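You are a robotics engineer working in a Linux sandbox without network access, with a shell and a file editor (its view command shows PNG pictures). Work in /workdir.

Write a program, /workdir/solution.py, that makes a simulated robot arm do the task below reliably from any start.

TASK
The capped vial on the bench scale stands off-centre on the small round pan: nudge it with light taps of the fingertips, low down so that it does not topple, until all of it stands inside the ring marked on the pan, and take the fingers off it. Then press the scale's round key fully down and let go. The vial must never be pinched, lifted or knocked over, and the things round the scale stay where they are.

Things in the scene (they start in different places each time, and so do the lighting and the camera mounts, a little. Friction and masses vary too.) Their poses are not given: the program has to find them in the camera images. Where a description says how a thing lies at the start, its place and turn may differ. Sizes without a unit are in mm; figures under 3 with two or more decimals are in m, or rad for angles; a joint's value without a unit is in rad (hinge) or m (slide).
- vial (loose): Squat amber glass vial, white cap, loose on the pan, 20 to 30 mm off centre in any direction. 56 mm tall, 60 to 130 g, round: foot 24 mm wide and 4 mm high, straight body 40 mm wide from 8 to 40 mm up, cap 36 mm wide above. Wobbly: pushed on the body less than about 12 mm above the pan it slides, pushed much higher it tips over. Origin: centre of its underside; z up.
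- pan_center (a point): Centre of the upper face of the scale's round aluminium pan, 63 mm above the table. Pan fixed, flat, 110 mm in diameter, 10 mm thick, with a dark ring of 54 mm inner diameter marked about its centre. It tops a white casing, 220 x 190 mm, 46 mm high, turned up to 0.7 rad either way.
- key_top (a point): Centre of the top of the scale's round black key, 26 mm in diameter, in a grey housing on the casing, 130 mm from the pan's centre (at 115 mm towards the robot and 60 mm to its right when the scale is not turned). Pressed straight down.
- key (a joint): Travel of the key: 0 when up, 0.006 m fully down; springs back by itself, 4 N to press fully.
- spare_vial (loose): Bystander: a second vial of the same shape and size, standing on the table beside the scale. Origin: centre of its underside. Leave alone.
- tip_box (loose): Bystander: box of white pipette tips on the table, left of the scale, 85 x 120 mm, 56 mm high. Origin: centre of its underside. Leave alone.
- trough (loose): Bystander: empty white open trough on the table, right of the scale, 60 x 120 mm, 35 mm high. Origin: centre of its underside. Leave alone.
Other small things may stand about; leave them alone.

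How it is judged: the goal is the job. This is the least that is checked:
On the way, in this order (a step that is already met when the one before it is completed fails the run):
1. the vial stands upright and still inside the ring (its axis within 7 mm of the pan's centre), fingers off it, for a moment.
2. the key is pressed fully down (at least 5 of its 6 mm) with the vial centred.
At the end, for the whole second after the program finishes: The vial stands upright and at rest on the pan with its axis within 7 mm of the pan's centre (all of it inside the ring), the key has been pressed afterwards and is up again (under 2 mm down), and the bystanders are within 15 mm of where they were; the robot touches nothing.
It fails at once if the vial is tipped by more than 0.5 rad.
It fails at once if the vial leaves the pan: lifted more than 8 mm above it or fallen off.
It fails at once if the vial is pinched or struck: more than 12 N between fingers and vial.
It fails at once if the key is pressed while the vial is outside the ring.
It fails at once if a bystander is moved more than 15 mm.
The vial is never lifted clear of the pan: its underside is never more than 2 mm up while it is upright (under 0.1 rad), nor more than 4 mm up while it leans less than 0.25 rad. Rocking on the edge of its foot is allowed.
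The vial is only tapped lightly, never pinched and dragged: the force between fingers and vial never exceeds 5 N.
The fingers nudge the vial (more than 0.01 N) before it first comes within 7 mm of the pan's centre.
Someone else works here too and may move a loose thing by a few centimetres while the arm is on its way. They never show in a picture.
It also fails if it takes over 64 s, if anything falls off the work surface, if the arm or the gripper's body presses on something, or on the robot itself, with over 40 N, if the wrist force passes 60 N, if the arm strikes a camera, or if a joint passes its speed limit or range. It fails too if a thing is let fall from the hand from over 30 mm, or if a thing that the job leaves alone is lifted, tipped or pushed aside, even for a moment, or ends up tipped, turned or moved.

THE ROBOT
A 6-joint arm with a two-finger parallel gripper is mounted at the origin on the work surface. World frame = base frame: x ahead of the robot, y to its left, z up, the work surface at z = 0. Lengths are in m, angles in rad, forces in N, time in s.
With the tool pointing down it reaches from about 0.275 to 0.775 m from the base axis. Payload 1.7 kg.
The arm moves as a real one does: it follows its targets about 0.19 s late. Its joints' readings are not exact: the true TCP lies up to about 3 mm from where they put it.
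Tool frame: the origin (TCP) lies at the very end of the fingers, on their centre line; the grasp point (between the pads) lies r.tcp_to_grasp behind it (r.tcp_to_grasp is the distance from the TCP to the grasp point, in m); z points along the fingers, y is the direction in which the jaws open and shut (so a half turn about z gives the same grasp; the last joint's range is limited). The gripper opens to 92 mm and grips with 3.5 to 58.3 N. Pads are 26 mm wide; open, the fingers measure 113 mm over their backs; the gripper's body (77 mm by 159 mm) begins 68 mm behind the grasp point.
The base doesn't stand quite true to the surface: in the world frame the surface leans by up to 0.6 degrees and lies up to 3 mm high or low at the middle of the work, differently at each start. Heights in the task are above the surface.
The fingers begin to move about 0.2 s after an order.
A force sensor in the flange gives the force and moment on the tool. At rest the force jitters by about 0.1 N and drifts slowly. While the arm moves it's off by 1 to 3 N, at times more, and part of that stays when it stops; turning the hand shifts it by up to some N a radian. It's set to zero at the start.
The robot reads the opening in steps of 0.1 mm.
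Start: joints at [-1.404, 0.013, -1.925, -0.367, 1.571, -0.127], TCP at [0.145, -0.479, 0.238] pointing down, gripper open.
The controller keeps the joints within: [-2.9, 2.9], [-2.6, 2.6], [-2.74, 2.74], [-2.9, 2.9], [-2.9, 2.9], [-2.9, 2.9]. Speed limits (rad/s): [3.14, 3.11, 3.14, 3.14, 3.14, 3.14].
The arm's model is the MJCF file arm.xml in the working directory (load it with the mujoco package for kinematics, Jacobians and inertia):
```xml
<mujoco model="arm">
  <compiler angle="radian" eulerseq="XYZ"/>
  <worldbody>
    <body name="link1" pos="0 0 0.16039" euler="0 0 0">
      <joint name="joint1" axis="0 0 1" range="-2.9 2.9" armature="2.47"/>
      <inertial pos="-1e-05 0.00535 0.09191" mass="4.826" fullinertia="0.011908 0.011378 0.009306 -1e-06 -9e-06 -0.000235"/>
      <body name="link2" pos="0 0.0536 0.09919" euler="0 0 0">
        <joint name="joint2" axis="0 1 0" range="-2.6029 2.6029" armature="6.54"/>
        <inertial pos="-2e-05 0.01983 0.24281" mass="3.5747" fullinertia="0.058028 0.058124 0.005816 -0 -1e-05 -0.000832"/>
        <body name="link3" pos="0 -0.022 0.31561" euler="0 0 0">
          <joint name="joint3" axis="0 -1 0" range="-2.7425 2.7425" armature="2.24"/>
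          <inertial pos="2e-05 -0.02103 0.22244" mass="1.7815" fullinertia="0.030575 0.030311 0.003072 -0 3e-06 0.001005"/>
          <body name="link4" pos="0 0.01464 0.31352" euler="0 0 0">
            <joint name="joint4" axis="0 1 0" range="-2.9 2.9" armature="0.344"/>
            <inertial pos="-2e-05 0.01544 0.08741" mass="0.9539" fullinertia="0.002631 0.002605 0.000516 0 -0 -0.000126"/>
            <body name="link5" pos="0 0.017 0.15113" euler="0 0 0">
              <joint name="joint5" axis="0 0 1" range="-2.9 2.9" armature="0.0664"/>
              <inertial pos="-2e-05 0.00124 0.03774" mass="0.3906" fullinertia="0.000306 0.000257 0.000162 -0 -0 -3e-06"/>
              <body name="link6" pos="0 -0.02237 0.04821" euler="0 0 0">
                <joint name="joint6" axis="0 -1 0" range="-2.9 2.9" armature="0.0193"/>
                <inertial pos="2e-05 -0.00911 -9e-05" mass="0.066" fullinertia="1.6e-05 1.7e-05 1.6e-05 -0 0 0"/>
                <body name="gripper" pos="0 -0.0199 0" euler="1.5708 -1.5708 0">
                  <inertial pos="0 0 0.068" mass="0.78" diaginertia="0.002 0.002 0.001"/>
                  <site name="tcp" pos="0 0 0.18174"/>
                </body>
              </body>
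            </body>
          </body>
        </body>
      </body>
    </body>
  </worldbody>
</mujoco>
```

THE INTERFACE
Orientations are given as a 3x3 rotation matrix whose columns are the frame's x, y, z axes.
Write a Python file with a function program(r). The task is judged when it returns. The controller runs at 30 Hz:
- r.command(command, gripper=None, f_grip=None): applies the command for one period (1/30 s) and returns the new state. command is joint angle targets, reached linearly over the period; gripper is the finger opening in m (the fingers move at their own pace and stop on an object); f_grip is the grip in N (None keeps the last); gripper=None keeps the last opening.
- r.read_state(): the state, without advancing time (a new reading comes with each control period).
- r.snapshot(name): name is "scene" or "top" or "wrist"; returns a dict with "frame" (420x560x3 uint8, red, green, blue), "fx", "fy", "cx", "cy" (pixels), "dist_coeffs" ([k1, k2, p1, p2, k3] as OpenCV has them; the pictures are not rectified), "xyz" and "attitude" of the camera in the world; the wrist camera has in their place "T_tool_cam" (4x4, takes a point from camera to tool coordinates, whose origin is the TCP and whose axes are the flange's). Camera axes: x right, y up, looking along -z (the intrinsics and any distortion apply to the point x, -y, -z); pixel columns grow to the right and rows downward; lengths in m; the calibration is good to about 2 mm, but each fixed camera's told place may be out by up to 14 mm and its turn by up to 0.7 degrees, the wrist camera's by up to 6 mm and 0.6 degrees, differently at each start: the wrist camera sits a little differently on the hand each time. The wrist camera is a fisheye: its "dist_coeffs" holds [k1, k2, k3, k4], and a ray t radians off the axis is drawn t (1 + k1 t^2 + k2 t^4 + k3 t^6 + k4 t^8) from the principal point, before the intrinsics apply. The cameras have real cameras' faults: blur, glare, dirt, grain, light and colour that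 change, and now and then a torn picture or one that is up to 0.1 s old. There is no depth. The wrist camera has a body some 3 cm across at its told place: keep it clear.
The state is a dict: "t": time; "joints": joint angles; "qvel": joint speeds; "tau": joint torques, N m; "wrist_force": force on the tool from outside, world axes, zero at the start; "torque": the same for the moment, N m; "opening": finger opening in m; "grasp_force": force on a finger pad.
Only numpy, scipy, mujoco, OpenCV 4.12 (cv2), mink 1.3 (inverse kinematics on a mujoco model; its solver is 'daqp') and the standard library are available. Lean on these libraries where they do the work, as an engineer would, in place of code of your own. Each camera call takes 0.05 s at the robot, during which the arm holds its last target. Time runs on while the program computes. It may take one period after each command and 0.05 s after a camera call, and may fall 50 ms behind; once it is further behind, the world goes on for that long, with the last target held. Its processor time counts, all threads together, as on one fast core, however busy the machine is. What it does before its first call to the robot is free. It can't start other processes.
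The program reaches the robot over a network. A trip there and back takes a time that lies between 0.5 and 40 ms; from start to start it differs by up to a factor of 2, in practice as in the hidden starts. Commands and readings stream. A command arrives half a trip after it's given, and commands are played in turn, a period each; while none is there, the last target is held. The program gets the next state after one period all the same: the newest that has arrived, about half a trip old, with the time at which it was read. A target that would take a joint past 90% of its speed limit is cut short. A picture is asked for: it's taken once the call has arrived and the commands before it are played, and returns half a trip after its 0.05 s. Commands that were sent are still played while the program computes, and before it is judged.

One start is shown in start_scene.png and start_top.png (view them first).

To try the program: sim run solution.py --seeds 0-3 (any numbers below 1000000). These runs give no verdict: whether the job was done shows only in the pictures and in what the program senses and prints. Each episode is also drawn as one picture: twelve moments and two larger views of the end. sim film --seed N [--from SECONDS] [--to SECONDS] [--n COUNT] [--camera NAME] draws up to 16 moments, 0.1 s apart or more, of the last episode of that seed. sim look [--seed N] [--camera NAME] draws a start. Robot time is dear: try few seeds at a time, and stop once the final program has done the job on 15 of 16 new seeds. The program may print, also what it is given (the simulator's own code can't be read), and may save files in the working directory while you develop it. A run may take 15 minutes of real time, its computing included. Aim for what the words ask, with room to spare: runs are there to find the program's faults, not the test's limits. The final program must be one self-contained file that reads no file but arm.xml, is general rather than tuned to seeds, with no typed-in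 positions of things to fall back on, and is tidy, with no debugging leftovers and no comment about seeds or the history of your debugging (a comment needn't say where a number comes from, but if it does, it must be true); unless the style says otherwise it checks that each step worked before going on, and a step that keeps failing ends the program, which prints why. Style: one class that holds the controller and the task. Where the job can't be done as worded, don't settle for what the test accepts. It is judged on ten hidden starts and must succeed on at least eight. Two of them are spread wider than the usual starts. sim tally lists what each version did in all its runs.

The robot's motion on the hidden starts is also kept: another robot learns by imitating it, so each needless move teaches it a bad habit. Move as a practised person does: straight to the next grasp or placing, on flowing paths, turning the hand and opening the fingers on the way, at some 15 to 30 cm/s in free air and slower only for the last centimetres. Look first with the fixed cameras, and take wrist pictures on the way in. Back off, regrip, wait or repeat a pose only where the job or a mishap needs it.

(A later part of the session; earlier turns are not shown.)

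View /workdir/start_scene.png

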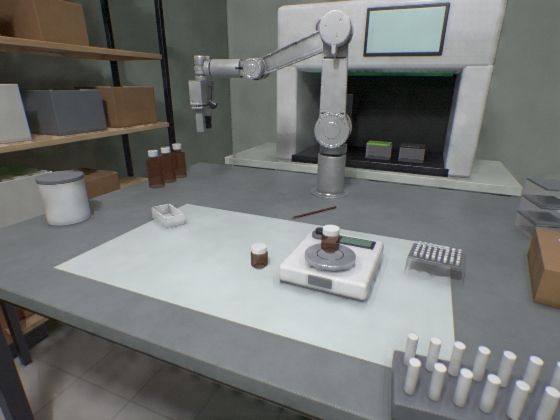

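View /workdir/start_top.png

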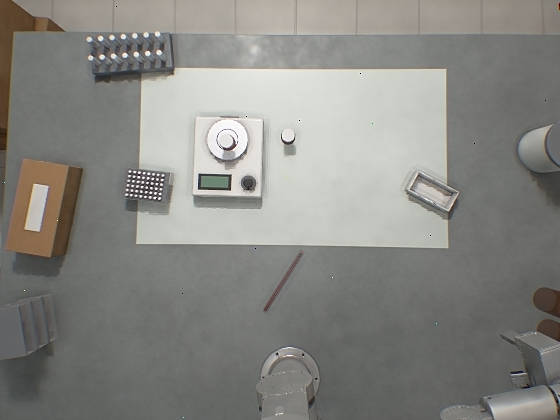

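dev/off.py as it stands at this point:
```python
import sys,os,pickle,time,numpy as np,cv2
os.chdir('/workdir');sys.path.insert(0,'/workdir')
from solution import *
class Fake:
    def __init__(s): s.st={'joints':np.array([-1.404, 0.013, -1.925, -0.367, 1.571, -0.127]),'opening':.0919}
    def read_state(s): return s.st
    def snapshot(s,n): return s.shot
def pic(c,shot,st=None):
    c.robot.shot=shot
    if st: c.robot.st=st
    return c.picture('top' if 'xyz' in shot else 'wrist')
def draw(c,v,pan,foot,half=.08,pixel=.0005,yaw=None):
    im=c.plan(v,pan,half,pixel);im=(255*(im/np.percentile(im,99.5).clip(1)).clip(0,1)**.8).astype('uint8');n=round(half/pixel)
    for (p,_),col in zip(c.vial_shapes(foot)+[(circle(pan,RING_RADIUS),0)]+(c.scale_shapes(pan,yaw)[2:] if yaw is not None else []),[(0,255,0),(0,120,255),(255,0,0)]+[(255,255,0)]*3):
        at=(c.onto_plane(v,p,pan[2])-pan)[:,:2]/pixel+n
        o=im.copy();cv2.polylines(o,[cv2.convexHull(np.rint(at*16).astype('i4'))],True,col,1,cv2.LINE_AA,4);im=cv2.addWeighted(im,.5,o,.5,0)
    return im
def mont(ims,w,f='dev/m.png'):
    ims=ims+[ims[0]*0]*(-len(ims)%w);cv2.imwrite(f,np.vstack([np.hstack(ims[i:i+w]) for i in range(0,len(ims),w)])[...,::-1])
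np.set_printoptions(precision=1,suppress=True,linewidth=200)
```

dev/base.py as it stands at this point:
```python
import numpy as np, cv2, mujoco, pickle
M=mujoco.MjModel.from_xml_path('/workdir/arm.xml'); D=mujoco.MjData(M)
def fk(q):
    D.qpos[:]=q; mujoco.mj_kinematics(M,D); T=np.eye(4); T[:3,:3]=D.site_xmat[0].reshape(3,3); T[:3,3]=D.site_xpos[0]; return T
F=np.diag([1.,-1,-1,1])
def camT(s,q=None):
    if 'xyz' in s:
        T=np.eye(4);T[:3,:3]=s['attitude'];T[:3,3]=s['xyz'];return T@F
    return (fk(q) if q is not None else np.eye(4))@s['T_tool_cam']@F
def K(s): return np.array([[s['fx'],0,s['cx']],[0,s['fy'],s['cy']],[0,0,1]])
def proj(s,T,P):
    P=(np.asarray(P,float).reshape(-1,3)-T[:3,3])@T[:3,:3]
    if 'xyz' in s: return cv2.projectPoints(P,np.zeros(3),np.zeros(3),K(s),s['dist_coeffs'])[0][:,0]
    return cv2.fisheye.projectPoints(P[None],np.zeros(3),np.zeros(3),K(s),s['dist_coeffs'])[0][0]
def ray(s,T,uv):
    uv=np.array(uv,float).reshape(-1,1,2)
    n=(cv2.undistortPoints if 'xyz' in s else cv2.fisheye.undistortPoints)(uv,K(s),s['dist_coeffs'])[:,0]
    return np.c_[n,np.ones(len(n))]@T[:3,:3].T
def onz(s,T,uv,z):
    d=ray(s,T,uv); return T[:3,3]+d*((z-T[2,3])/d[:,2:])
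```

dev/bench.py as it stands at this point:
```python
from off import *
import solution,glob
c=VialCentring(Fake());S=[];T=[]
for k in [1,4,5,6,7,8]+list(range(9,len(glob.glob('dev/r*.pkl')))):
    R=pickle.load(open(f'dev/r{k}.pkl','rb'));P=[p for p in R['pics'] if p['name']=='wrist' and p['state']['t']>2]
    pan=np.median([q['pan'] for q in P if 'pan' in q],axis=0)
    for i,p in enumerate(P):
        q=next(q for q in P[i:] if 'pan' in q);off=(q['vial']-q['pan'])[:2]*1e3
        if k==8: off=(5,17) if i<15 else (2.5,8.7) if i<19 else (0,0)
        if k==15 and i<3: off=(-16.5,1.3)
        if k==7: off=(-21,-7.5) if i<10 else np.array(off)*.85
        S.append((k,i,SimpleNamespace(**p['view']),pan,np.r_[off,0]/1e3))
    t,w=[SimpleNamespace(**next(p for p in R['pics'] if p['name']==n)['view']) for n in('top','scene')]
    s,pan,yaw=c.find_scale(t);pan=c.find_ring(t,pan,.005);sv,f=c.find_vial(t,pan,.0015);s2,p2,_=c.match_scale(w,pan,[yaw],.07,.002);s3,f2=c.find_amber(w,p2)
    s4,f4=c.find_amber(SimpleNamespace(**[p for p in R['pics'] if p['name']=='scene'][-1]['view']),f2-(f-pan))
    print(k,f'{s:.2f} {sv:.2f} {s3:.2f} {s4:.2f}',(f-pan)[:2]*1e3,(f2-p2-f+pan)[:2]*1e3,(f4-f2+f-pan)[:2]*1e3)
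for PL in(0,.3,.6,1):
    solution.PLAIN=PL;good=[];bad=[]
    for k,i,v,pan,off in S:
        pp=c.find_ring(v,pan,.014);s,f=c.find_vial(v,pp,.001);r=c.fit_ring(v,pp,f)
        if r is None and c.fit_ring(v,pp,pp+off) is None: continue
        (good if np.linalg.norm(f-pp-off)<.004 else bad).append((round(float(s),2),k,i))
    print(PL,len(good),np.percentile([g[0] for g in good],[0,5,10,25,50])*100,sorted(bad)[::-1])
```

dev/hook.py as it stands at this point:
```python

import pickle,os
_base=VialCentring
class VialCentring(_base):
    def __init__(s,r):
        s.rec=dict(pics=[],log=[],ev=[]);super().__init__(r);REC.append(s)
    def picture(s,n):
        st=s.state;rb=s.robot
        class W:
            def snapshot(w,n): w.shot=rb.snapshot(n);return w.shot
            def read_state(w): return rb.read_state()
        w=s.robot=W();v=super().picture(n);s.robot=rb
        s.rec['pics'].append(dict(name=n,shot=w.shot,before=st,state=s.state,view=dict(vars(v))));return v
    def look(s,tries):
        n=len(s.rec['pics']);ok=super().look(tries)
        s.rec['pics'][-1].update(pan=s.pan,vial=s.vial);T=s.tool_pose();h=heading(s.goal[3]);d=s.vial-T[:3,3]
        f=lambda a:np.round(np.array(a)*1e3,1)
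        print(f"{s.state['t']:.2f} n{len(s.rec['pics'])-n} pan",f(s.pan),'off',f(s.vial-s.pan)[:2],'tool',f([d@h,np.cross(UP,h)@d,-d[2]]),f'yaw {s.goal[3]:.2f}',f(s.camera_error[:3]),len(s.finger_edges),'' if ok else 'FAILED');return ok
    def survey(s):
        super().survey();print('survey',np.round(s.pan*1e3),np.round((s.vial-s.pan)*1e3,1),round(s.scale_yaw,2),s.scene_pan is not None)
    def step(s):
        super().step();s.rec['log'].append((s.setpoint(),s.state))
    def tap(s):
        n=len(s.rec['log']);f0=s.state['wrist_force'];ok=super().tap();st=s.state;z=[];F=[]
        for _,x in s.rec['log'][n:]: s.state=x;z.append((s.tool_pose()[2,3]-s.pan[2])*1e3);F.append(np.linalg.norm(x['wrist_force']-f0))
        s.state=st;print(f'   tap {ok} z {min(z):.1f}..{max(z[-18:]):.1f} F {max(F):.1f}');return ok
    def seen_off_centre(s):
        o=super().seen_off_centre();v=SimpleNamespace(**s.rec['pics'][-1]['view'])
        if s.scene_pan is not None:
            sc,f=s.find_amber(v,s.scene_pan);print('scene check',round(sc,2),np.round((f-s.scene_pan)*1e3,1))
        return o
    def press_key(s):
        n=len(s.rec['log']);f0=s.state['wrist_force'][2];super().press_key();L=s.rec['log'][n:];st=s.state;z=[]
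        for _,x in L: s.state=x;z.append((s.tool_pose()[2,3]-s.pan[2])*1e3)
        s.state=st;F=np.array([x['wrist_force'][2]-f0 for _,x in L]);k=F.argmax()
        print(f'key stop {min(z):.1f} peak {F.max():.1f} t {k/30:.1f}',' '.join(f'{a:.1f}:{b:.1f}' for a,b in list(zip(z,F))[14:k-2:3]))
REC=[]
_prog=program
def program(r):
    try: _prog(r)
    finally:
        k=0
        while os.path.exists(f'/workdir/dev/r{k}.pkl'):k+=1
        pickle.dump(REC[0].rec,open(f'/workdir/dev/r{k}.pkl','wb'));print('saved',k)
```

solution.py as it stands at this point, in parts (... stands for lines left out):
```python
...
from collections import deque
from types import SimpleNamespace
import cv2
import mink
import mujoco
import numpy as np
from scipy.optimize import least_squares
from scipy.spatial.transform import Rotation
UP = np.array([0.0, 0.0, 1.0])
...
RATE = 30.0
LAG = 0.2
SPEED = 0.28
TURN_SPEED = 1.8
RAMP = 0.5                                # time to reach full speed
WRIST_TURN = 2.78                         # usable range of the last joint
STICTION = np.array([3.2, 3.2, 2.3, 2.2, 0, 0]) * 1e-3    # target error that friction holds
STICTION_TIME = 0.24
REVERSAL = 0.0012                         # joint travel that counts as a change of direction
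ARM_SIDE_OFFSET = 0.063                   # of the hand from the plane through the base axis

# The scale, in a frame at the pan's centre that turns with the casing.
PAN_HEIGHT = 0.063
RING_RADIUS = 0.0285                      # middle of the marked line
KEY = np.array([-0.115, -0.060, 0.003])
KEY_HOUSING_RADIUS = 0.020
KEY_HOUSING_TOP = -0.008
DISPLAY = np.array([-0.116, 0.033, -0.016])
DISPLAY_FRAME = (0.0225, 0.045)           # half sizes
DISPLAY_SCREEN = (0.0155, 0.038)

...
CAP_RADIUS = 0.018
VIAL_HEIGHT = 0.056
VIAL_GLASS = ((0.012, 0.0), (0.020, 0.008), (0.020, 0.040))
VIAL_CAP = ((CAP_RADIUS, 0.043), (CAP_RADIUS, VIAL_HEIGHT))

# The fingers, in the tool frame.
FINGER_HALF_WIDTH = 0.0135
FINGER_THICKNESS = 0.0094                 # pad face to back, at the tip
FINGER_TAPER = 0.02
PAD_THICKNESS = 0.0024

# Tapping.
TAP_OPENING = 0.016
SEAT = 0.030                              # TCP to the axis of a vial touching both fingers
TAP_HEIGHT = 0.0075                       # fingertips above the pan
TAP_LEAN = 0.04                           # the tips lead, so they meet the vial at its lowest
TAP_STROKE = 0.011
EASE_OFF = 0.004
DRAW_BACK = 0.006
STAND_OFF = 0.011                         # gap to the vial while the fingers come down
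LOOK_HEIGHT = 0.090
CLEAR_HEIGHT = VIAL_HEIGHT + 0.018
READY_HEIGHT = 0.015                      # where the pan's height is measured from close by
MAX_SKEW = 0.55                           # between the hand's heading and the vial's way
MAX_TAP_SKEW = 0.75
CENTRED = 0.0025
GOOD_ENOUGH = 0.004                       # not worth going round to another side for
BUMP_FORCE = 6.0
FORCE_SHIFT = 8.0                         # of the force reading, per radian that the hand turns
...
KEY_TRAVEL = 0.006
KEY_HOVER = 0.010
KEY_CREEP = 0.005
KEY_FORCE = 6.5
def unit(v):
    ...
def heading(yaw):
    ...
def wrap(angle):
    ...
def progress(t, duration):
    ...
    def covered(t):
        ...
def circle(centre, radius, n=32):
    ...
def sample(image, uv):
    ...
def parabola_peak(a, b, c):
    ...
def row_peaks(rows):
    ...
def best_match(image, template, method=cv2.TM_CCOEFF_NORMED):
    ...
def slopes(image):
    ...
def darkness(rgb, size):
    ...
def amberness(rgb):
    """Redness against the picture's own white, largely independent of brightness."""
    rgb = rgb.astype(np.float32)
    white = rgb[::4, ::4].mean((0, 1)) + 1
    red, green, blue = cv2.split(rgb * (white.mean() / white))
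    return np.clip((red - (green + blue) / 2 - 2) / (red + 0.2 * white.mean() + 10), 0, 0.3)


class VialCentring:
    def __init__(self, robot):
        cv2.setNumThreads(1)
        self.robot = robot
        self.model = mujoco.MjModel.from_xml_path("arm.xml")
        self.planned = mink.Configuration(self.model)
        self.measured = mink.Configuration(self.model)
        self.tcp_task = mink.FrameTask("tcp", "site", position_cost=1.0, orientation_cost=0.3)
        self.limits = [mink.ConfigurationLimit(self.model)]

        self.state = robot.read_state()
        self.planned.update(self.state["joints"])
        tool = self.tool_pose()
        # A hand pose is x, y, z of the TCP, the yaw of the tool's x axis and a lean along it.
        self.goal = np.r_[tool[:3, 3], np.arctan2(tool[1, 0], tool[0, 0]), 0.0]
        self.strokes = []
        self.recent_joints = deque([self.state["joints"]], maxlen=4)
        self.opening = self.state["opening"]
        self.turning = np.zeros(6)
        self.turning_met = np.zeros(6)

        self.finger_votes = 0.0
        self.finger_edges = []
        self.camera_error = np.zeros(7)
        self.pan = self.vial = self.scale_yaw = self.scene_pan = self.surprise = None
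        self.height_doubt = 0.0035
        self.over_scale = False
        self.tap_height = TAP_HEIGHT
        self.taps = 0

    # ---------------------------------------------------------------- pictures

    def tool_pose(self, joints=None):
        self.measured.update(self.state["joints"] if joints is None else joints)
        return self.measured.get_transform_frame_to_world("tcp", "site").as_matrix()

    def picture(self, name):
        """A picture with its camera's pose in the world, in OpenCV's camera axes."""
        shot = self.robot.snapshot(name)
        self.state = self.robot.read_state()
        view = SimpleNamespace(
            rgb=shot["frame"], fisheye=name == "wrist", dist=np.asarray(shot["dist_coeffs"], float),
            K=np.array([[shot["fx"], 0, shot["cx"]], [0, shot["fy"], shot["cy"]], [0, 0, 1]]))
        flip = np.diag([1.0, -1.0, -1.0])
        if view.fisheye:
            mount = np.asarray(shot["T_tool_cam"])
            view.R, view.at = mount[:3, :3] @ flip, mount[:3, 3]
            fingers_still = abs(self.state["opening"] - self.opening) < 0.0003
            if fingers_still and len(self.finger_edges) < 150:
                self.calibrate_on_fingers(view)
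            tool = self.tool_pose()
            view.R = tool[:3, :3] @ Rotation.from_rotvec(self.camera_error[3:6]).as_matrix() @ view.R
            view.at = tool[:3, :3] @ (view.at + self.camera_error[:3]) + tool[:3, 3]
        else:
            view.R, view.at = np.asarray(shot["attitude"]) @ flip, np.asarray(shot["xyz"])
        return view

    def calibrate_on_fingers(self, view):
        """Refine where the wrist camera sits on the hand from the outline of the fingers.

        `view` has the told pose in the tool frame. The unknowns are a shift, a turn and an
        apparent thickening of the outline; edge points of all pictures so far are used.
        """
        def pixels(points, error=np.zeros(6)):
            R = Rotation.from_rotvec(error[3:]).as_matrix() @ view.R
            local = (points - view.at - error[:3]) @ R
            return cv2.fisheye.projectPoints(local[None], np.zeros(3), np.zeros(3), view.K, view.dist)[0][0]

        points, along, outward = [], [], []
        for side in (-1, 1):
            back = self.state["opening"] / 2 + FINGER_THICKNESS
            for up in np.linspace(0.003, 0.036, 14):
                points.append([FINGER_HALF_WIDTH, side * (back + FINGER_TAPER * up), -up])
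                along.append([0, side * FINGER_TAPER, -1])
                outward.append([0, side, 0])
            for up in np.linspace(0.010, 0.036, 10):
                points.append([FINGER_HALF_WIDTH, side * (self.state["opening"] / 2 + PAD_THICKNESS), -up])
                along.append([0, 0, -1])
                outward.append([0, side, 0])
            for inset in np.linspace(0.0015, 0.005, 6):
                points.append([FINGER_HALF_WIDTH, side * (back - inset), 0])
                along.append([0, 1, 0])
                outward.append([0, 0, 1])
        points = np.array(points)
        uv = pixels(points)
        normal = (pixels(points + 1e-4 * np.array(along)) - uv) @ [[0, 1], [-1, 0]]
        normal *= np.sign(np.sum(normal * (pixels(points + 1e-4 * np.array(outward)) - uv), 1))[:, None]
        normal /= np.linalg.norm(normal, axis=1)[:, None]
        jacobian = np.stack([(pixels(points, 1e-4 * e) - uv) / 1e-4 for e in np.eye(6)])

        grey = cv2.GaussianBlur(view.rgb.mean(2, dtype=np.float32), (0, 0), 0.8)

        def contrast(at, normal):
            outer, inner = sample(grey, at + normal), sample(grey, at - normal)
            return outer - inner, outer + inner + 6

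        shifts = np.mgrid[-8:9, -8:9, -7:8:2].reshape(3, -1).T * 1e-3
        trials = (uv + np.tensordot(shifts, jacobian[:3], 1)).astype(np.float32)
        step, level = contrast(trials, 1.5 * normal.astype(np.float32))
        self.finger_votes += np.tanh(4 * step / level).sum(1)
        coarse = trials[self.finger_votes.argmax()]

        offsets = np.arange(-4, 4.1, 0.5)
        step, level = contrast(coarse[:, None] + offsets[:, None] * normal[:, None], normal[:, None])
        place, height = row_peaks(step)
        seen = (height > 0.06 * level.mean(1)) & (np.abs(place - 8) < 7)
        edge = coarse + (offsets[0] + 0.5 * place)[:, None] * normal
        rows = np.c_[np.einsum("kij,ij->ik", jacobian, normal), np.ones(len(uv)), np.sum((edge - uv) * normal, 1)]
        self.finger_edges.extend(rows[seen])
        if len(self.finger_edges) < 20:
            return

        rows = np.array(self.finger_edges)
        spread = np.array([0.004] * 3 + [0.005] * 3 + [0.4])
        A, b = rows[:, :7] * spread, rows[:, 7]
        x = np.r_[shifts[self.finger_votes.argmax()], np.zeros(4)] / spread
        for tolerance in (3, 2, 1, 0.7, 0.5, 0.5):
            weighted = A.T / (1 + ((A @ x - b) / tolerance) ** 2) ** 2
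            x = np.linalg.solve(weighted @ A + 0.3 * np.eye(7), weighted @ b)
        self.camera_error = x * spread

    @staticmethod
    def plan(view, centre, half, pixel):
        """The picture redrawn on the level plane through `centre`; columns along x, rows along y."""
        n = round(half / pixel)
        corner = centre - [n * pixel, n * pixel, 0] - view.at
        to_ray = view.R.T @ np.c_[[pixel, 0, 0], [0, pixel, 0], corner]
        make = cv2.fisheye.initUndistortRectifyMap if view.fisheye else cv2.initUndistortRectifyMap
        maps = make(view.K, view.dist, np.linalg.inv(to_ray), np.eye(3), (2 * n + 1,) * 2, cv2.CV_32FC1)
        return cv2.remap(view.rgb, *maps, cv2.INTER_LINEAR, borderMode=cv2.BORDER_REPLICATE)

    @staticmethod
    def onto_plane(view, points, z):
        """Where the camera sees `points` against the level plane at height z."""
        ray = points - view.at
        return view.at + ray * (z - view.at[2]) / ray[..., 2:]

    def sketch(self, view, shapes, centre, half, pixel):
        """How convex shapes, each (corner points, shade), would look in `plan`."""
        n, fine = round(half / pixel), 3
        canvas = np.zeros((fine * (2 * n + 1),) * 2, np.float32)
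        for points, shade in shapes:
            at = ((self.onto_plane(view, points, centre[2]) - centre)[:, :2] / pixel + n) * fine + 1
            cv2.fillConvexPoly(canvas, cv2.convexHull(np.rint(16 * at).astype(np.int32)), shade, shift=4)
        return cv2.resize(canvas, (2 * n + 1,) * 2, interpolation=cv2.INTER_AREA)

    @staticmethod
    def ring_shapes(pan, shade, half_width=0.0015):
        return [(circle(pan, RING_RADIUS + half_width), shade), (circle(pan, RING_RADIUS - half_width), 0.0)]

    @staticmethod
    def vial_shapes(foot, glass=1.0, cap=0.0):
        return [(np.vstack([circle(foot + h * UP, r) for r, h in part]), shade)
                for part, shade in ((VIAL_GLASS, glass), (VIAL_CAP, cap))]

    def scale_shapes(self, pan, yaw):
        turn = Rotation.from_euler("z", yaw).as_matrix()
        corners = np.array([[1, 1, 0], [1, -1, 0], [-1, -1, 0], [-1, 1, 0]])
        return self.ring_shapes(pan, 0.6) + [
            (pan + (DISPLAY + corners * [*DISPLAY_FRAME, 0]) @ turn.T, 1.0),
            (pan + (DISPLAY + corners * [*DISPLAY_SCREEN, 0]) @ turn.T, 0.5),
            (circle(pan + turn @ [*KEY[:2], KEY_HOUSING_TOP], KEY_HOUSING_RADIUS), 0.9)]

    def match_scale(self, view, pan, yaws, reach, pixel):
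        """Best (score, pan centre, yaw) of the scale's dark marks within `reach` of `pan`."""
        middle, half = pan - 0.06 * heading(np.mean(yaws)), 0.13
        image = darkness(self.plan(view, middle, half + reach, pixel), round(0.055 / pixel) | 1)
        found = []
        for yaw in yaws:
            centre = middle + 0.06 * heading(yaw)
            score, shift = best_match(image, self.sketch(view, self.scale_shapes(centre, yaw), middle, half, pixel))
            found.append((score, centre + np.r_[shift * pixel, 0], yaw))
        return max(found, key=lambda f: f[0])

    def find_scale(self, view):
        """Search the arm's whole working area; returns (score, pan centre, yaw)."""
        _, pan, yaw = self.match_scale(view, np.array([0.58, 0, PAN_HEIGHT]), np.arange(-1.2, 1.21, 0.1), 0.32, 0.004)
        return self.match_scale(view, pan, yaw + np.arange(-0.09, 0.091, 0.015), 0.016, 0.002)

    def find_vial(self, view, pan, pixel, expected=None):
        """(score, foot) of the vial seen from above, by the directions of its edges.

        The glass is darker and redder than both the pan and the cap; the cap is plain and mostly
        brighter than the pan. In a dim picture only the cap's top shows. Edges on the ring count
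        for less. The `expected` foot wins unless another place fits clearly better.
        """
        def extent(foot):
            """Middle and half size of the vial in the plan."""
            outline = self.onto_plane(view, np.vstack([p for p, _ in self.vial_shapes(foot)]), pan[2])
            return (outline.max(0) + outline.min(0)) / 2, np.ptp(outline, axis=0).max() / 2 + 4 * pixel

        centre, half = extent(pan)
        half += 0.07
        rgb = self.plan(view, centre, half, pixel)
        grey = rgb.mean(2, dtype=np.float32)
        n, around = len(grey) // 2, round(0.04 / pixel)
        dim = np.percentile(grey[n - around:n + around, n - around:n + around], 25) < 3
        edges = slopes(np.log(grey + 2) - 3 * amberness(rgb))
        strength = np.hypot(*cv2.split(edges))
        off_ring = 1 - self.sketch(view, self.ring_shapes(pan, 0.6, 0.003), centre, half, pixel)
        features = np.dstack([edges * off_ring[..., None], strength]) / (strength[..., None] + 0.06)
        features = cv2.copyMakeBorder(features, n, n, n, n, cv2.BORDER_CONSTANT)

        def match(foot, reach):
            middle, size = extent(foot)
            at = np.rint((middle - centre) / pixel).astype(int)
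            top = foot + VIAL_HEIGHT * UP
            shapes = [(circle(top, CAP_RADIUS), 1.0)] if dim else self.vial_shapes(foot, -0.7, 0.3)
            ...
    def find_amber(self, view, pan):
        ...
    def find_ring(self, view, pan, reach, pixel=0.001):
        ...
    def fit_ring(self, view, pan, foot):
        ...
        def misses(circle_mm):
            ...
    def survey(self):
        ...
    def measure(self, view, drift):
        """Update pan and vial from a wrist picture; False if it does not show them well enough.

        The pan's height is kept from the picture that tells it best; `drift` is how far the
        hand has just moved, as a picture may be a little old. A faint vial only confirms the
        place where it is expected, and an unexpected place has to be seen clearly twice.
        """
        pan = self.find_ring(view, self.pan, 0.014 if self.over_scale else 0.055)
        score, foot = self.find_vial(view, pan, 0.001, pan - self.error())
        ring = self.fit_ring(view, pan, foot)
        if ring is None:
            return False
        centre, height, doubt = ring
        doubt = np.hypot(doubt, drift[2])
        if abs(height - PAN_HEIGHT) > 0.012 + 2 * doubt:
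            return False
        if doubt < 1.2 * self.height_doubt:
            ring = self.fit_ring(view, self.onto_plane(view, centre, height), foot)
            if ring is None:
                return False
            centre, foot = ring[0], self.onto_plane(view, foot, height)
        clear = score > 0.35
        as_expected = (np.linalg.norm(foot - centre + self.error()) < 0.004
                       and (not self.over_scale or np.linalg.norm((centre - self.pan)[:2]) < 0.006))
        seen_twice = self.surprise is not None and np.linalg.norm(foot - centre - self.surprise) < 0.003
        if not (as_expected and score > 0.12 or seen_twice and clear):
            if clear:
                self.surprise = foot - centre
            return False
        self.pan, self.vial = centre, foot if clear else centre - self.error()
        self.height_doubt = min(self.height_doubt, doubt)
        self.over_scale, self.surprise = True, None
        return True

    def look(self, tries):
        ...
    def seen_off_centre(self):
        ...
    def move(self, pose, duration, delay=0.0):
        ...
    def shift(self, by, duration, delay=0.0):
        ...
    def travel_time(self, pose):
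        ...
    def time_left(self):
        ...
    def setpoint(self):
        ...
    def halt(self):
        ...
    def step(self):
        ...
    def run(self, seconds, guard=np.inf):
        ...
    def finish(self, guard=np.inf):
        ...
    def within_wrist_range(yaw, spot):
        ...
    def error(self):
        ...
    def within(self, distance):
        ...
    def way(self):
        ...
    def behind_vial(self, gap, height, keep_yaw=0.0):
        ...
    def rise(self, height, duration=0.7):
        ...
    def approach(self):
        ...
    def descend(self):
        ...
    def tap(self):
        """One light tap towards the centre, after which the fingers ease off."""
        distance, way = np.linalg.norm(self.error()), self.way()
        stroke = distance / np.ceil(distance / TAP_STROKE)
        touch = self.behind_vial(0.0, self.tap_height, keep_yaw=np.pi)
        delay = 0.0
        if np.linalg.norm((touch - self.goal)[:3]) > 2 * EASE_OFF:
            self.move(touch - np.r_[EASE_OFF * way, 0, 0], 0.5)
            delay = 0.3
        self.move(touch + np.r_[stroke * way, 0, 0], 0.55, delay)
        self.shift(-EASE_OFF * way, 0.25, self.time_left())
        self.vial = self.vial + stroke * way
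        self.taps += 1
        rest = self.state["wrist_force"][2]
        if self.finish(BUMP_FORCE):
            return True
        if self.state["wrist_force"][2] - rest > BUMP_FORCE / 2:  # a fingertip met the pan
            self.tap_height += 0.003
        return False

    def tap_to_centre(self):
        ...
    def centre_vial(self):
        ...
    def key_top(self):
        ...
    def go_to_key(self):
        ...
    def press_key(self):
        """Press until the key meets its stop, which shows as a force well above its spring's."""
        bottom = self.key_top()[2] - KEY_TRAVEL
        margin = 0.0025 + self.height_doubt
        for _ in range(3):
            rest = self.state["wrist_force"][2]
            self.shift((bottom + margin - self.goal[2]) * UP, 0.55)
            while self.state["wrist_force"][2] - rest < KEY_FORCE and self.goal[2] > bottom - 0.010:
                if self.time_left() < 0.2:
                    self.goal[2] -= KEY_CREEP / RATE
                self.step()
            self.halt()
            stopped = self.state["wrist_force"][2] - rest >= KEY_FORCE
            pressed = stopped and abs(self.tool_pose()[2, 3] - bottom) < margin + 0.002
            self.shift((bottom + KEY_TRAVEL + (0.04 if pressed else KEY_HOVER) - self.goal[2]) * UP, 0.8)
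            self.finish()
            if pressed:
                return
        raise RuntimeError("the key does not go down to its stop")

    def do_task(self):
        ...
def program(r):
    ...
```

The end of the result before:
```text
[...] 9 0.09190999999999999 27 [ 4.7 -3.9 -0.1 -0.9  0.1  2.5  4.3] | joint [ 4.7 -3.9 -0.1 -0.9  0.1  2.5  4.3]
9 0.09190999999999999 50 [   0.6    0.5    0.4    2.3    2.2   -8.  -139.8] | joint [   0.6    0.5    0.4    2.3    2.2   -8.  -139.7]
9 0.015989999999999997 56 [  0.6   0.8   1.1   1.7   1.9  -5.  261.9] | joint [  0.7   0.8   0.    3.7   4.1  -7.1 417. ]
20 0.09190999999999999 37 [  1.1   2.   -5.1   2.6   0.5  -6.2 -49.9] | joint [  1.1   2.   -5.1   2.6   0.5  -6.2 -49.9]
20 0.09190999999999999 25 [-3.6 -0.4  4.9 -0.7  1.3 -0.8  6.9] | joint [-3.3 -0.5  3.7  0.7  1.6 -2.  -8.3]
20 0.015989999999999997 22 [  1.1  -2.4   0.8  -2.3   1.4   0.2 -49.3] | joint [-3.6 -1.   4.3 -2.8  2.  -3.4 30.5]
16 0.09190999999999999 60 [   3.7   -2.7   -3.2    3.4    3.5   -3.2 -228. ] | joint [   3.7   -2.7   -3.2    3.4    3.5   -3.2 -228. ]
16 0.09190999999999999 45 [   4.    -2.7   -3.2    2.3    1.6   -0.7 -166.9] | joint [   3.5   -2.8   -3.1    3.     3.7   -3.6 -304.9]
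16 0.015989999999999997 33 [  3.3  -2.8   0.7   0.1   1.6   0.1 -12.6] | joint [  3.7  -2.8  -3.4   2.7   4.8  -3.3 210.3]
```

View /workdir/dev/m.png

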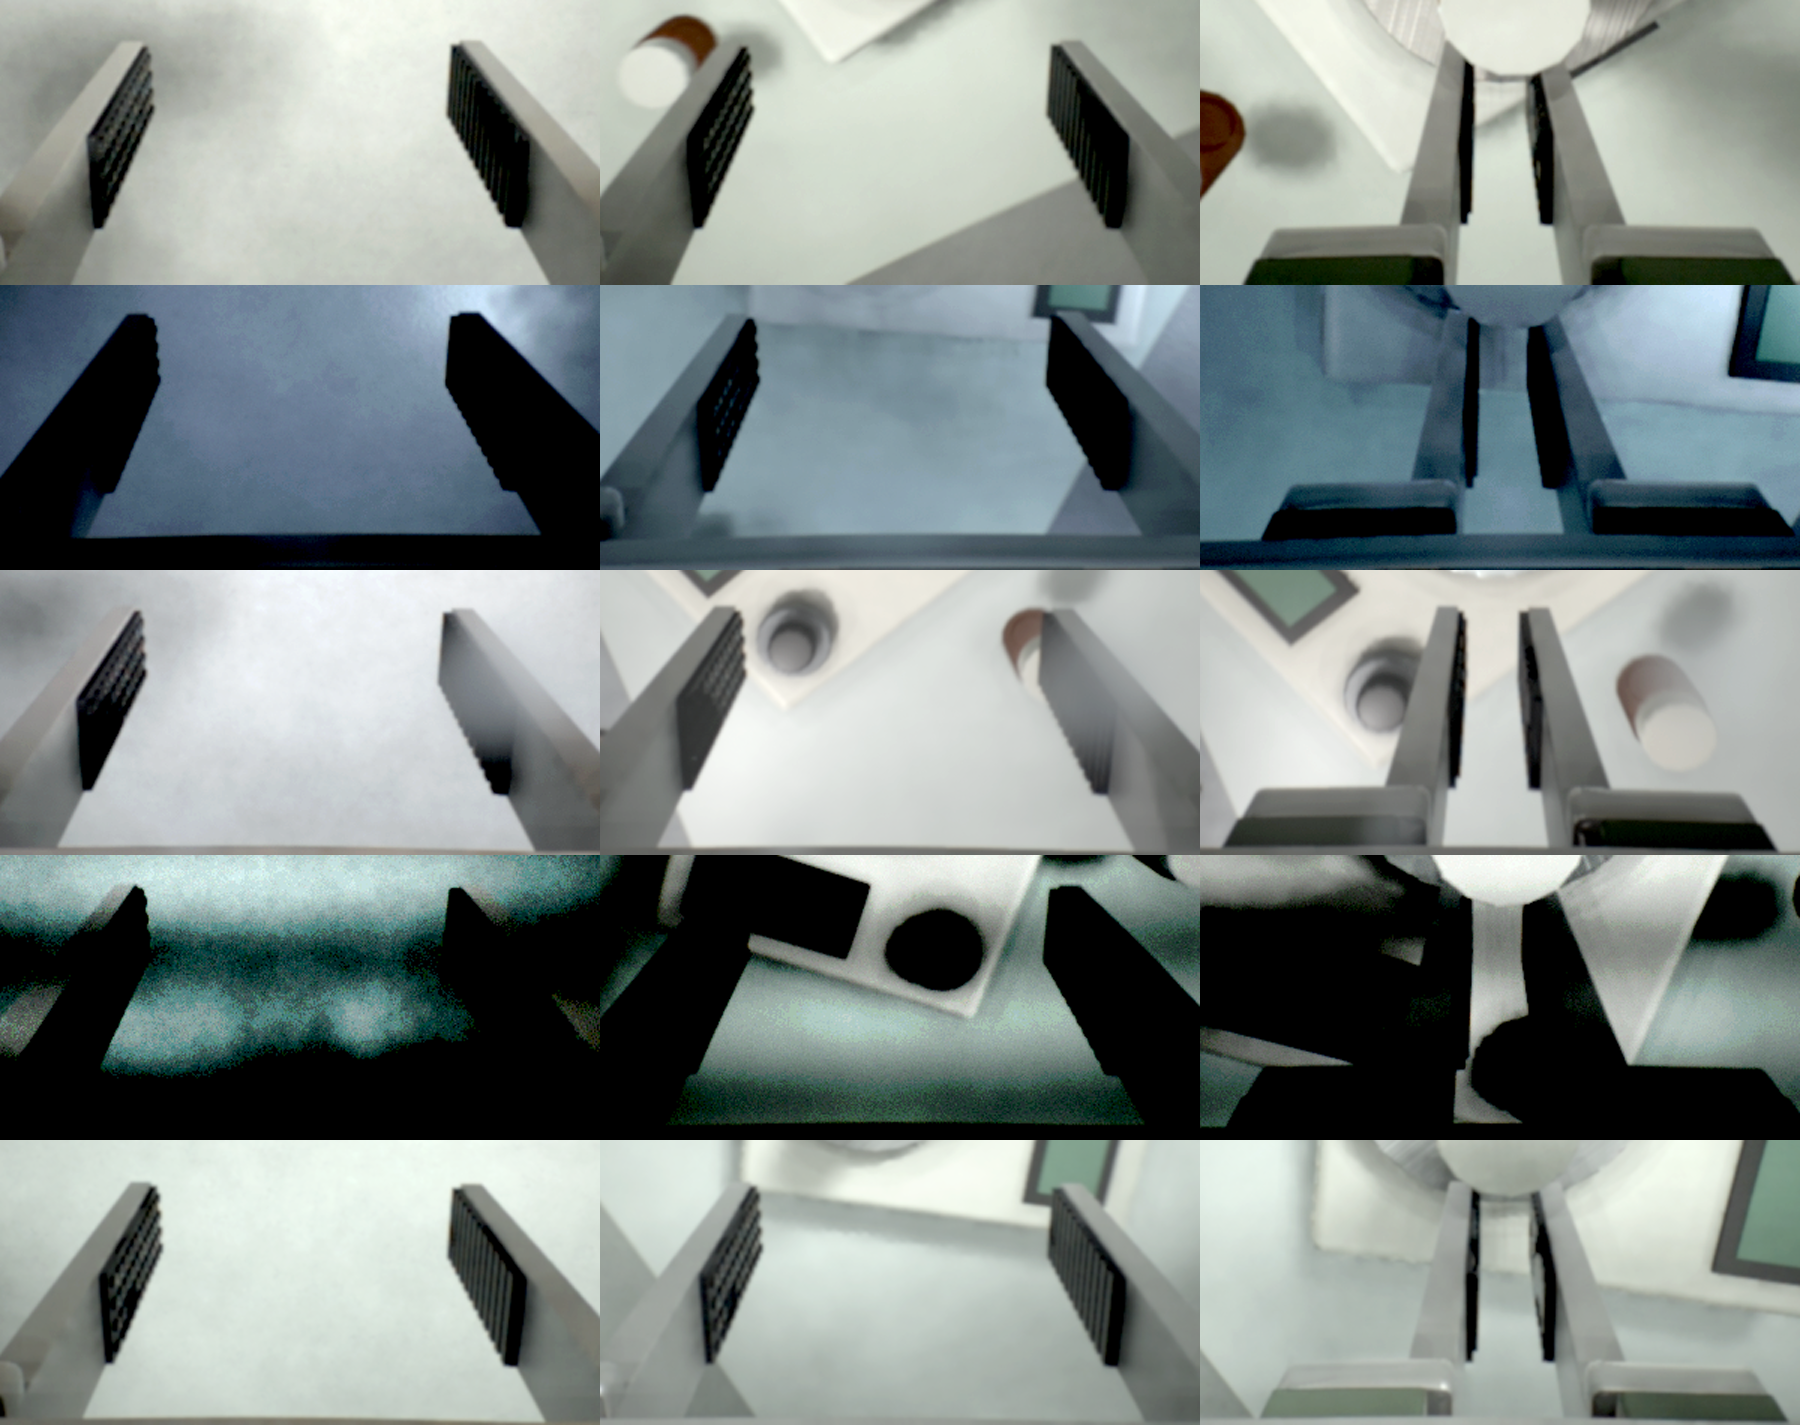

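```bash
cd /workdir/dev; cat > meas4.py <<'E'
from off import *
from scipy.ndimage import map_coordinates as mc
import base
for k in (16,6,5,12,13,14,17):
    R=pickle.load(open(f'dev/r{k}.pkl','rb'));P=[p for p in R['pics'] if p['name']=='wrist'][:3];c=VialCentring(Fake())
    for p in P: c.opening=p['state']['opening'];pic(c,p['shot'],p['state'])
    for p in P[1:]:
        s=p['shot'];T=base.camT(s);T[:3,3]+=c.camera_error[:3];T[:3,:3]=Rotation.from_rotvec(c.camera_error[3:6]).as_matrix()@T[:3,:3];o=p['state']['opening']*500
        g=cv2.GaussianBlur(s['frame'].mean(2),(0,0),.8)
        for sg in(-1,1):
            y=np.arange(-3,4,.05)
            def e(x,up):
                G=-np.gradient(mc(g,base.proj(s,T,np.c_[x+0*y,sg*(o+y),-up+0*y]/1e3).T[::-1],order=3));return y[G.argmax()]
            print(k,round(o*2),sg,'far',np.array([np.mean([e(-13,u+d) for d in(-2,-1,0,1,2)]) for u in (6,14,22,30)]),'tip',np.array([np.mean([e(x+d,0) for d in(-2,-1,0,1,2)]) for x in (-8,0,8)]))
E
python meas4.py
```

```text
16 92 -1 far [1.6 1.7 1.7 1.6] tip [0.7 0.7 0.6]
16 92 1 far [1.4 1.3 1.3 1.2] tip [0.8 0.8 0.9]
16 16 -1 far [0.1 0.  0.1 0.1] tip [-0.1 -0.1 -0. ]
16 16 1 far [0.3 3.7 1.9 0.2] tip [0.2 0.4 0.6]
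6 92 -1 far [1.8 1.8 1.8 1.8] tip [1.  1.1 0.8]
6 92 1 far [1.2 1.2 1.2 1.2] tip [0.7 0.6 0.6]
6 16 -1 far [0.1 0.2 0.2 0.2] tip [0.1 0.2 0.3]
6 16 1 far [0.3 0.3 0.4 0.4] tip [0.1 0.2 0.2]
5 92 -1 far [2.  2.  2.  1.9] tip [0.9 1.  0.9]
5 92 1 far [1.7 1.5 1.3 1.3] tip [0.7 0.8 0.8]
5 16 -1 far [0.2 0.1 0.1 0.2] tip [ 0.2  0.1 -0. ]
5 16 1 far [0.5 0.5 0.5 0.5] tip [0.4 0.3 0.4]
12 92 -1 far [2.2 2.1 2.1 2.1] tip [1.2 1.3 0.9]
12 92 1 far [1.3 1.3 1.2 1.1] tip [0.5 0.6 0.6]
12 16 -1 far [0.3 0.3 0.3 0.2] tip [0.3 0.3 0.4]
12 16 1 far [0.3 0.4 0.3 0.3] tip [0.2 0.1 0.1]
13 92 -1 far [2.  1.9 1.9 1.9] tip [1.  1.1 1. ]
13 92 1 far [1.3 1.3 1.3 1.2] tip [-0.1  0.5  0.6]
13 16 -1 far [0.2 0.2 0.2 0.2] tip [0.2 0.2 0.3]
13 16 1 far [-0.6 -1.8  0.   0.3] tip [0.2 0.2 0.2]
14 92 -1 far [2.2 2.1 2.1 2. ] tip [1.1 1.2 1.1]
14 92 1 far [1.2 1.2 1.2 1.1] tip [0.5 0.5 0.5]
14 16 -1 far [0.5 0.5 0.4 0.5] tip [0.3 0.4 0.4]
14 16 1 far [0.3 0.3 0.3 0.3] tip [ 0.2  0.1 -0.1]
17 92 -1 far [2.1 1.9 2.1 2.1] tip [1.2 1.2 1.2]
17 92 1 far [1.4 1.3 1.3 1.3] tip [0.7 0.7 0.7]
17 16 -1 far [0.2 0.2 0.2 0.1] tip [0.2 0.2 0. ]
17 16 1 far [0.5 0.4 0.4 0.4] tip [0.3 0.3 0. ]
```

```bash
cd /workdir; cp solution.py dev/v3.py; python - <<'E'
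s=open('solution.py').read()
def rep(a,b):
    global s
    assert a in s,a
    s=s.replace(a,b)
def between(a,b,new):
    global s
    i=s.index(a);j=s.index(b,i);s=s[:i]+new+s[j:]
between("    def calibrate_on_fingers","    @staticmethod\n    def plan",'''    @staticmethod
    def finger_outline(opening):
        """Points on the fingers' edges in the tool frame, the edges' directions, and their brighter sides."""
        points, along, outward = [], [], []
        for side, (pad_rear, pad_end) in PAD_OUTLINE.items():
            face, front = opening / 2, FINGER_HALF_WIDTH
            back, pad = face + FINGER_THICKNESS, face + PAD_THICKNESS
            for start, end, count, bright in (
                    ([front, back, 0], [front, back + 0.04 * FINGER_TAPER, -0.04], 12, [0, 1, 0]),
                    ([front, back, 0], [front, pad, 0], 6, [0, 0, 1]),
                    ([front, pad, -0.008], [front, pad, -0.038], 10, [0, 1, 0]),
                    ([pad_rear, face, -0.003], [pad_rear, face, -0.036], 10, [0, -1, 0]),
                    ([pad_rear, face, pad_end], [-pad_rear, face, pad_end], 8, [0, -1, 0])):
                line = np.linspace(start, end, count + 2)[1:-1] * [1, side, 1]
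                points.extend(line)
                along.extend([unit(line[-1] - line[0])] * count)
                outward.extend([np.multiply(bright, [1, side, 1])] * count)
        return np.array(points), np.array(along), np.array(outward)

    def calibrate_on_fingers(self, view):
        """Refine where the wrist camera sits on the hand from the outline of the fingers.

        `view` has the told pose in the tool frame. All pictures so far vote for a coarse shift;
        the edges found there then give a shift, a turn and an apparent thickening of the outline.
        """
        def pixels(points, error=np.zeros(6)):
            R = Rotation.from_rotvec(error[3:]).as_matrix() @ view.R
            local = (points - view.at - error[:3]) @ R
            return cv2.fisheye.projectPoints(local[None], np.zeros(3), np.zeros(3), view.K, view.dist)[0][0]

        def contrast(grey, at, normal):
            outer, inner = sample(grey, at + normal), sample(grey, at - normal)
            return outer - inner, outer + inner + 6

        points, along, outward = self.finger_outline(self.state["opening"])
        uv = pixels(points)
        normal = (pixels(points + 1e-4 * along) - uv) @ [[0, 1], [-1, 0]]
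        normal *= np.sign(np.sum(normal * (pixels(points + 1e-4 * outward) - uv), 1))[:, None]
        normal /= np.linalg.norm(normal, axis=1)[:, None]
        jacobian = np.stack([(pixels(points, 1e-4 * e) - uv) / 1e-4 for e in np.eye(6)])
        grey = cv2.GaussianBlur(view.rgb.mean(2, dtype=np.float32), (0, 0), 0.8)
        self.finger_views.append((grey, uv, normal, jacobian))

        shifts = np.mgrid[-7:8, -7:8, -8:9:2].reshape(3, -1).T * 1e-3
        trials = (uv + np.tensordot(shifts, jacobian[:3], 1)).astype(np.float32)
        step, level = contrast(grey, trials, 1.5 * normal.astype(np.float32))
        self.finger_votes += np.tanh(4 * step / level).sum(1)
        shift = shifts[np.argmax(self.finger_votes - np.sum((shifts / 0.005) ** 2, 1))]

        rows, offsets = [], np.arange(-4, 4.1, 0.5)
        for grey, uv, normal, jacobian in self.finger_views:
            across = np.einsum("kij,ij->ik", jacobian, normal)
            coarse = uv + np.tensordot(shift, jacobian[:3], 1)
            step, level = contrast(grey, coarse[:, None] + offsets[:, None] * normal[:, None], normal[:, None])
            place, height = row_peaks(step)
            found = offsets[0] + 0.5 * place
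            seen = (height > 0.06 * level.mean(1)) & (np.abs(found) < 3.5)
            rows.extend(np.c_[across, np.ones(len(uv)), across[:, :3] @ shift + found][seen])
        self.finger_edges = len(rows)
        if len(rows) < 30:
            return

        rows = np.array(rows)
        spread = np.array([0.004] * 3 + [0.005] * 3 + [0.4])
        A, b = rows[:, :7] * spread, rows[:, 7]
        x = np.r_[shift, np.zeros(4)] / spread
        for tolerance in (3, 2, 1.5, 1, 0.8, 0.8):
            weighted = A.T / (1 + ((A @ x - b) / tolerance) ** 2) ** 2
            x = np.linalg.solve(weighted @ A + 0.5 * np.eye(7), weighted @ b)
        self.camera_error = x * spread

''')
rep("PAD_THICKNESS = 0.0024\n","PAD_THICKNESS = 0.0024\nPAD_OUTLINE = {-1: (-0.0092, -0.0033), 1: (-0.0104, -0.0021)}    # x and z where each pad's tread ends\n")
rep("        self.finger_edges = []\n","        self.finger_views = []\n        self.finger_edges = 0\n")
rep("len(self.finger_edges) < 150","self.finger_edges < 220 and len(self.finger_views) < 12")
# plausible pan height
rep("PAN_HEIGHT = 0.063\n","PAN_HEIGHT = 0.063\nPAN_HEIGHT_RANGE = (0.059, 0.071)         # believed of a picture; too high is the safer error\n")
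rep("        if doubt < 1.2 * self.height_doubt:\n","        if doubt < 1.2 * self.height_doubt:\n            height = np.clip(height, *PAN_HEIGHT_RANGE)\n")
rep("            self.tap_height += 0.003\n","            self.pan[2] = self.vial[2] = self.tool_pose()[2, 3]\n            self.height_doubt = 0.0\n")
rep("        self.tap_height = TAP_HEIGHT\n","");rep("self.tap_height","TAP_HEIGHT")
rep("margin = 0.0025 + self.height_doubt","margin = 0.0035 + self.height_doubt")
open('solution.py','w').write(s)
E
sed -i 's/len(s.finger_edges)/s.finger_edges/' dev/hook.py
cd dev; cat > t11.py <<'E'
from off import *
import glob
for k in [0,1,4,5,6,7,8]+list(range(9,len(glob.glob('dev/r*.pkl')))):
    R=pickle.load(open(f'dev/r{k}.pkl','rb'));P=[p for p in R['pics'] if p['name']=='wrist'][:5];c=VialCentring(Fake());o=[];z=[]
    for i,p in enumerate(P):
        d=VialCentring(Fake());d.opening=c.opening=.016 if p['state']['opening']<.05 else p['state']['opening'];pic(d,p['shot'],p['state']);t=time.process_time();pic(c,p['shot'],p['state']);t=time.process_time()-t
        if i==0:T=t
        if i<2:o.append(d.camera_error[:3]*1e3)
    for p in [p for p in R['pics'] if p['name']=='wrist' and 'pan' in p][2:5]:
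        n=c.finger_edges;c.finger_edges=999;v=pic(c,p['shot'],p['state']);c.finger_edges=n;pp=c.find_ring(v,p['pan'],.014);r=c.fit_ring(v,pp,pp+p['vial']-p['pan'])
        if r: z.append((r[1]*1e3,p['pan'][2]*1e3))
    L=R['log'][-45:];zs=min(c.tool_pose(s['joints'])[2,3] for _,s in L)*1e3
    print(k,*o,'joint',c.camera_error*1e3,c.finger_edges,f'{T:.3f} z new/old',np.median(z,0) if z else '',f'keystop {zs:.1f}', f'{zs-np.median(z,0)[0]:.1f}' if z else '')
E
python t11.py
```

```text
0 [ 2.2 -3.7  0.2] [0. 0. 0.] joint [  2.   -4.2   0.3  -8.8   5.9   1.5 230. ] 210 0.047 z new/old [66.5 65.6] keystop 63.5 -3.0
1 [-1.3 -1.3  1.1] [-2.4 -1.4  5.2] joint [ -1.3  -2.    1.4  -4.3   4.2  -1.6 456.7] 226 0.048 z new/old [63.4 63.6] keystop 58.5 -4.9
4 [-1.   0.6  0.2] [-0.7  0.6  0.5] joint [ -1.3   0.8  -0.    0.2   8.4   4.5 314.2] 268 0.047 z new/old [66.7 66.9] keystop 63.7 -3.0
5 [-1.7 -1.3 -5.9] [-1.4 -1.3 -5.3] joint [-1.9 -1.2 -6.  -2.   3.8  2.8  0.8] 253 0.035 z new/old [66.4 66.8] keystop 64.5 -1.9
6 [ 3.6 -1.8 -2.2] [ 3.7 -1.9 -1.9] joint [ 3.4 -2.1 -2.2  2.3  3.9 -5.9 83.6] 266 0.049 z new/old [64.6 64.9] keystop 60.7 -3.9
7 [-4.8 -2.6 -4.6] [0. 0. 0.] joint [  -4.3   -2.5   -4.2    3.7    0.5   -6.5 1012.8] 199 0.047 z new/old [59.8 59.2] keystop 59.6 -0.1
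8 [ 1.8  2.5 -0.5] [0. 0. 0.] joint [   0.9    2.5   -0.9   -3.5    8.3    0.6 1676.9] 286 0.046 z new/old [62.8 61.7] keystop 63.3 0.5
9 [1.4 1.  0.1] [ 0.9  0.9 -0. ] joint [ 0.8  0.2  0.1 -0.3  1.9 -8.8 53.2] 235 0.034 z new/old [64.2 64.3] keystop 61.0 -3.1
10 [ 1.9  2.6 -0.5] [ 1.6  2.5 -0.5] joint [   1.2    2.4   -0.7   -3.4    6.5    0.1 1622.6] 273 0.046 z new/old [63.4 63. ] keystop 61.6 -1.8
11 [-4.8 -2.6 -4.6] [0. 0. 0.] joint [  -4.6   -2.5   -4.3    2.1    3.3   -4.5 1590.9] 243 0.062 z new/old [61.4 60.4] keystop 59.6 -1.8
12 [-1.1 -3.8  3. ] [-0.6 -3.1  3. ] joint [-1.2 -4.   2.9 -7.1  5.9  0.1 15. ] 263 0.063 z new/old [65.5 65.9] keystop 63.5 -2.0
13 [-0.9 -3.9  0.2] [-0.6 -3.7  0.1] joint [-0.9 -3.5  0.1  0.3  2.2 -0.7 88.8] 264 0.064 z new/old [63.5 63.8] keystop 60.8 -2.7
14 [ 2.7  1.9 -3.9] [ 2.4  1.6 -3.9] joint [ 2.2  1.8 -4.  -5.9  4.7  0.2 36. ] 252 0.064 z new/old [64.2 64.8] keystop 62.6 -1.6
15 [-2.4 -0.5  2.9] [-2.2 -0.   0.9] joint [  -2.7   -0.8    2.2   -2.2    1.8   -1.5 1450.4] 231 0.064 z new/old [66.5 66.2] keystop 62.5 -4.1
16 [ 3.8 -2.6 -3.1] [ 4.  -2.7 -2.7] joint [  3.6  -2.3  -3.2   5.4   5.2  -2.7 164.9] 234 0.032 z new/old [61.1 61.7] keystop 58.2 -2.9
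17 [-0.6 -4.2  1.3] [-0.5 -4.   1.3] joint [ -0.6  -4.3   1.3   1.7   1.2  -3.7 -55.3] 248 0.047 z new/old [64.3 65.1] keystop 62.1 -2.3
18 [ 2.1 -2.4 -0.5] [ 1.8 -2.9 -0.4] joint [  1.7  -3.4  -0.5  -4.7   2.5  -2.9 -14.4] 255 0.047 z new/old [64.1 64.6] keystop 61.9 -2.2
19 [-1.8  4.8  2.9] [-1.9  4.   2.5] joint [-2.3  3.5  2.3 -4.7  6.7 -4.7 53.2] 235 0.050 z new/old [62.4 62.9] keystop 59.8 -2.5
20 [-3.1 -1.   0.5] [-2.3 -0.7  1.6] joint [  -2.2   -1.1    1.4   -2.9    4.    -1.9 1007.5] 184 0.033 z new/old [69.4 64.3] keystop 62.3 -7.0
21 [-4.9 -2.6 -4.5] [-4.2 -2.2 -3.8] joint [  -4.4   -3.1   -4.1   -0.5    0.9   -6.2 1341.4] 262 0.036 z new/old [61.3 59.6] keystop 59.6 -1.6
22 [ 1.9  2.5 -1.1] [ 1.5  2.7 -0.7] joint [   0.9    2.3   -0.8   -3.8    8.4   -0.7 1873.7] 265 0.047 z new/old [70.8 61.9] keystop 61.6 -9.1
23 [-0.4 -2.5 -3.7] [-0.7 -3.3 -3.6] joint [ -0.8  -2.7  -3.6  -4.2   3.7   5.1 628.5] 234 0.046 z new/old [64.2 63.7] keystop 61.3 -2.9
24 [ 1.6 -2.6  0.5] [ 1.8 -1.7  0.4] joint [ 1.4 -1.7  0.7 -2.3  3.8  2.2 34.6] 221 0.047 z new/old [62.9 53.9] keystop 58.4 -4.5
```

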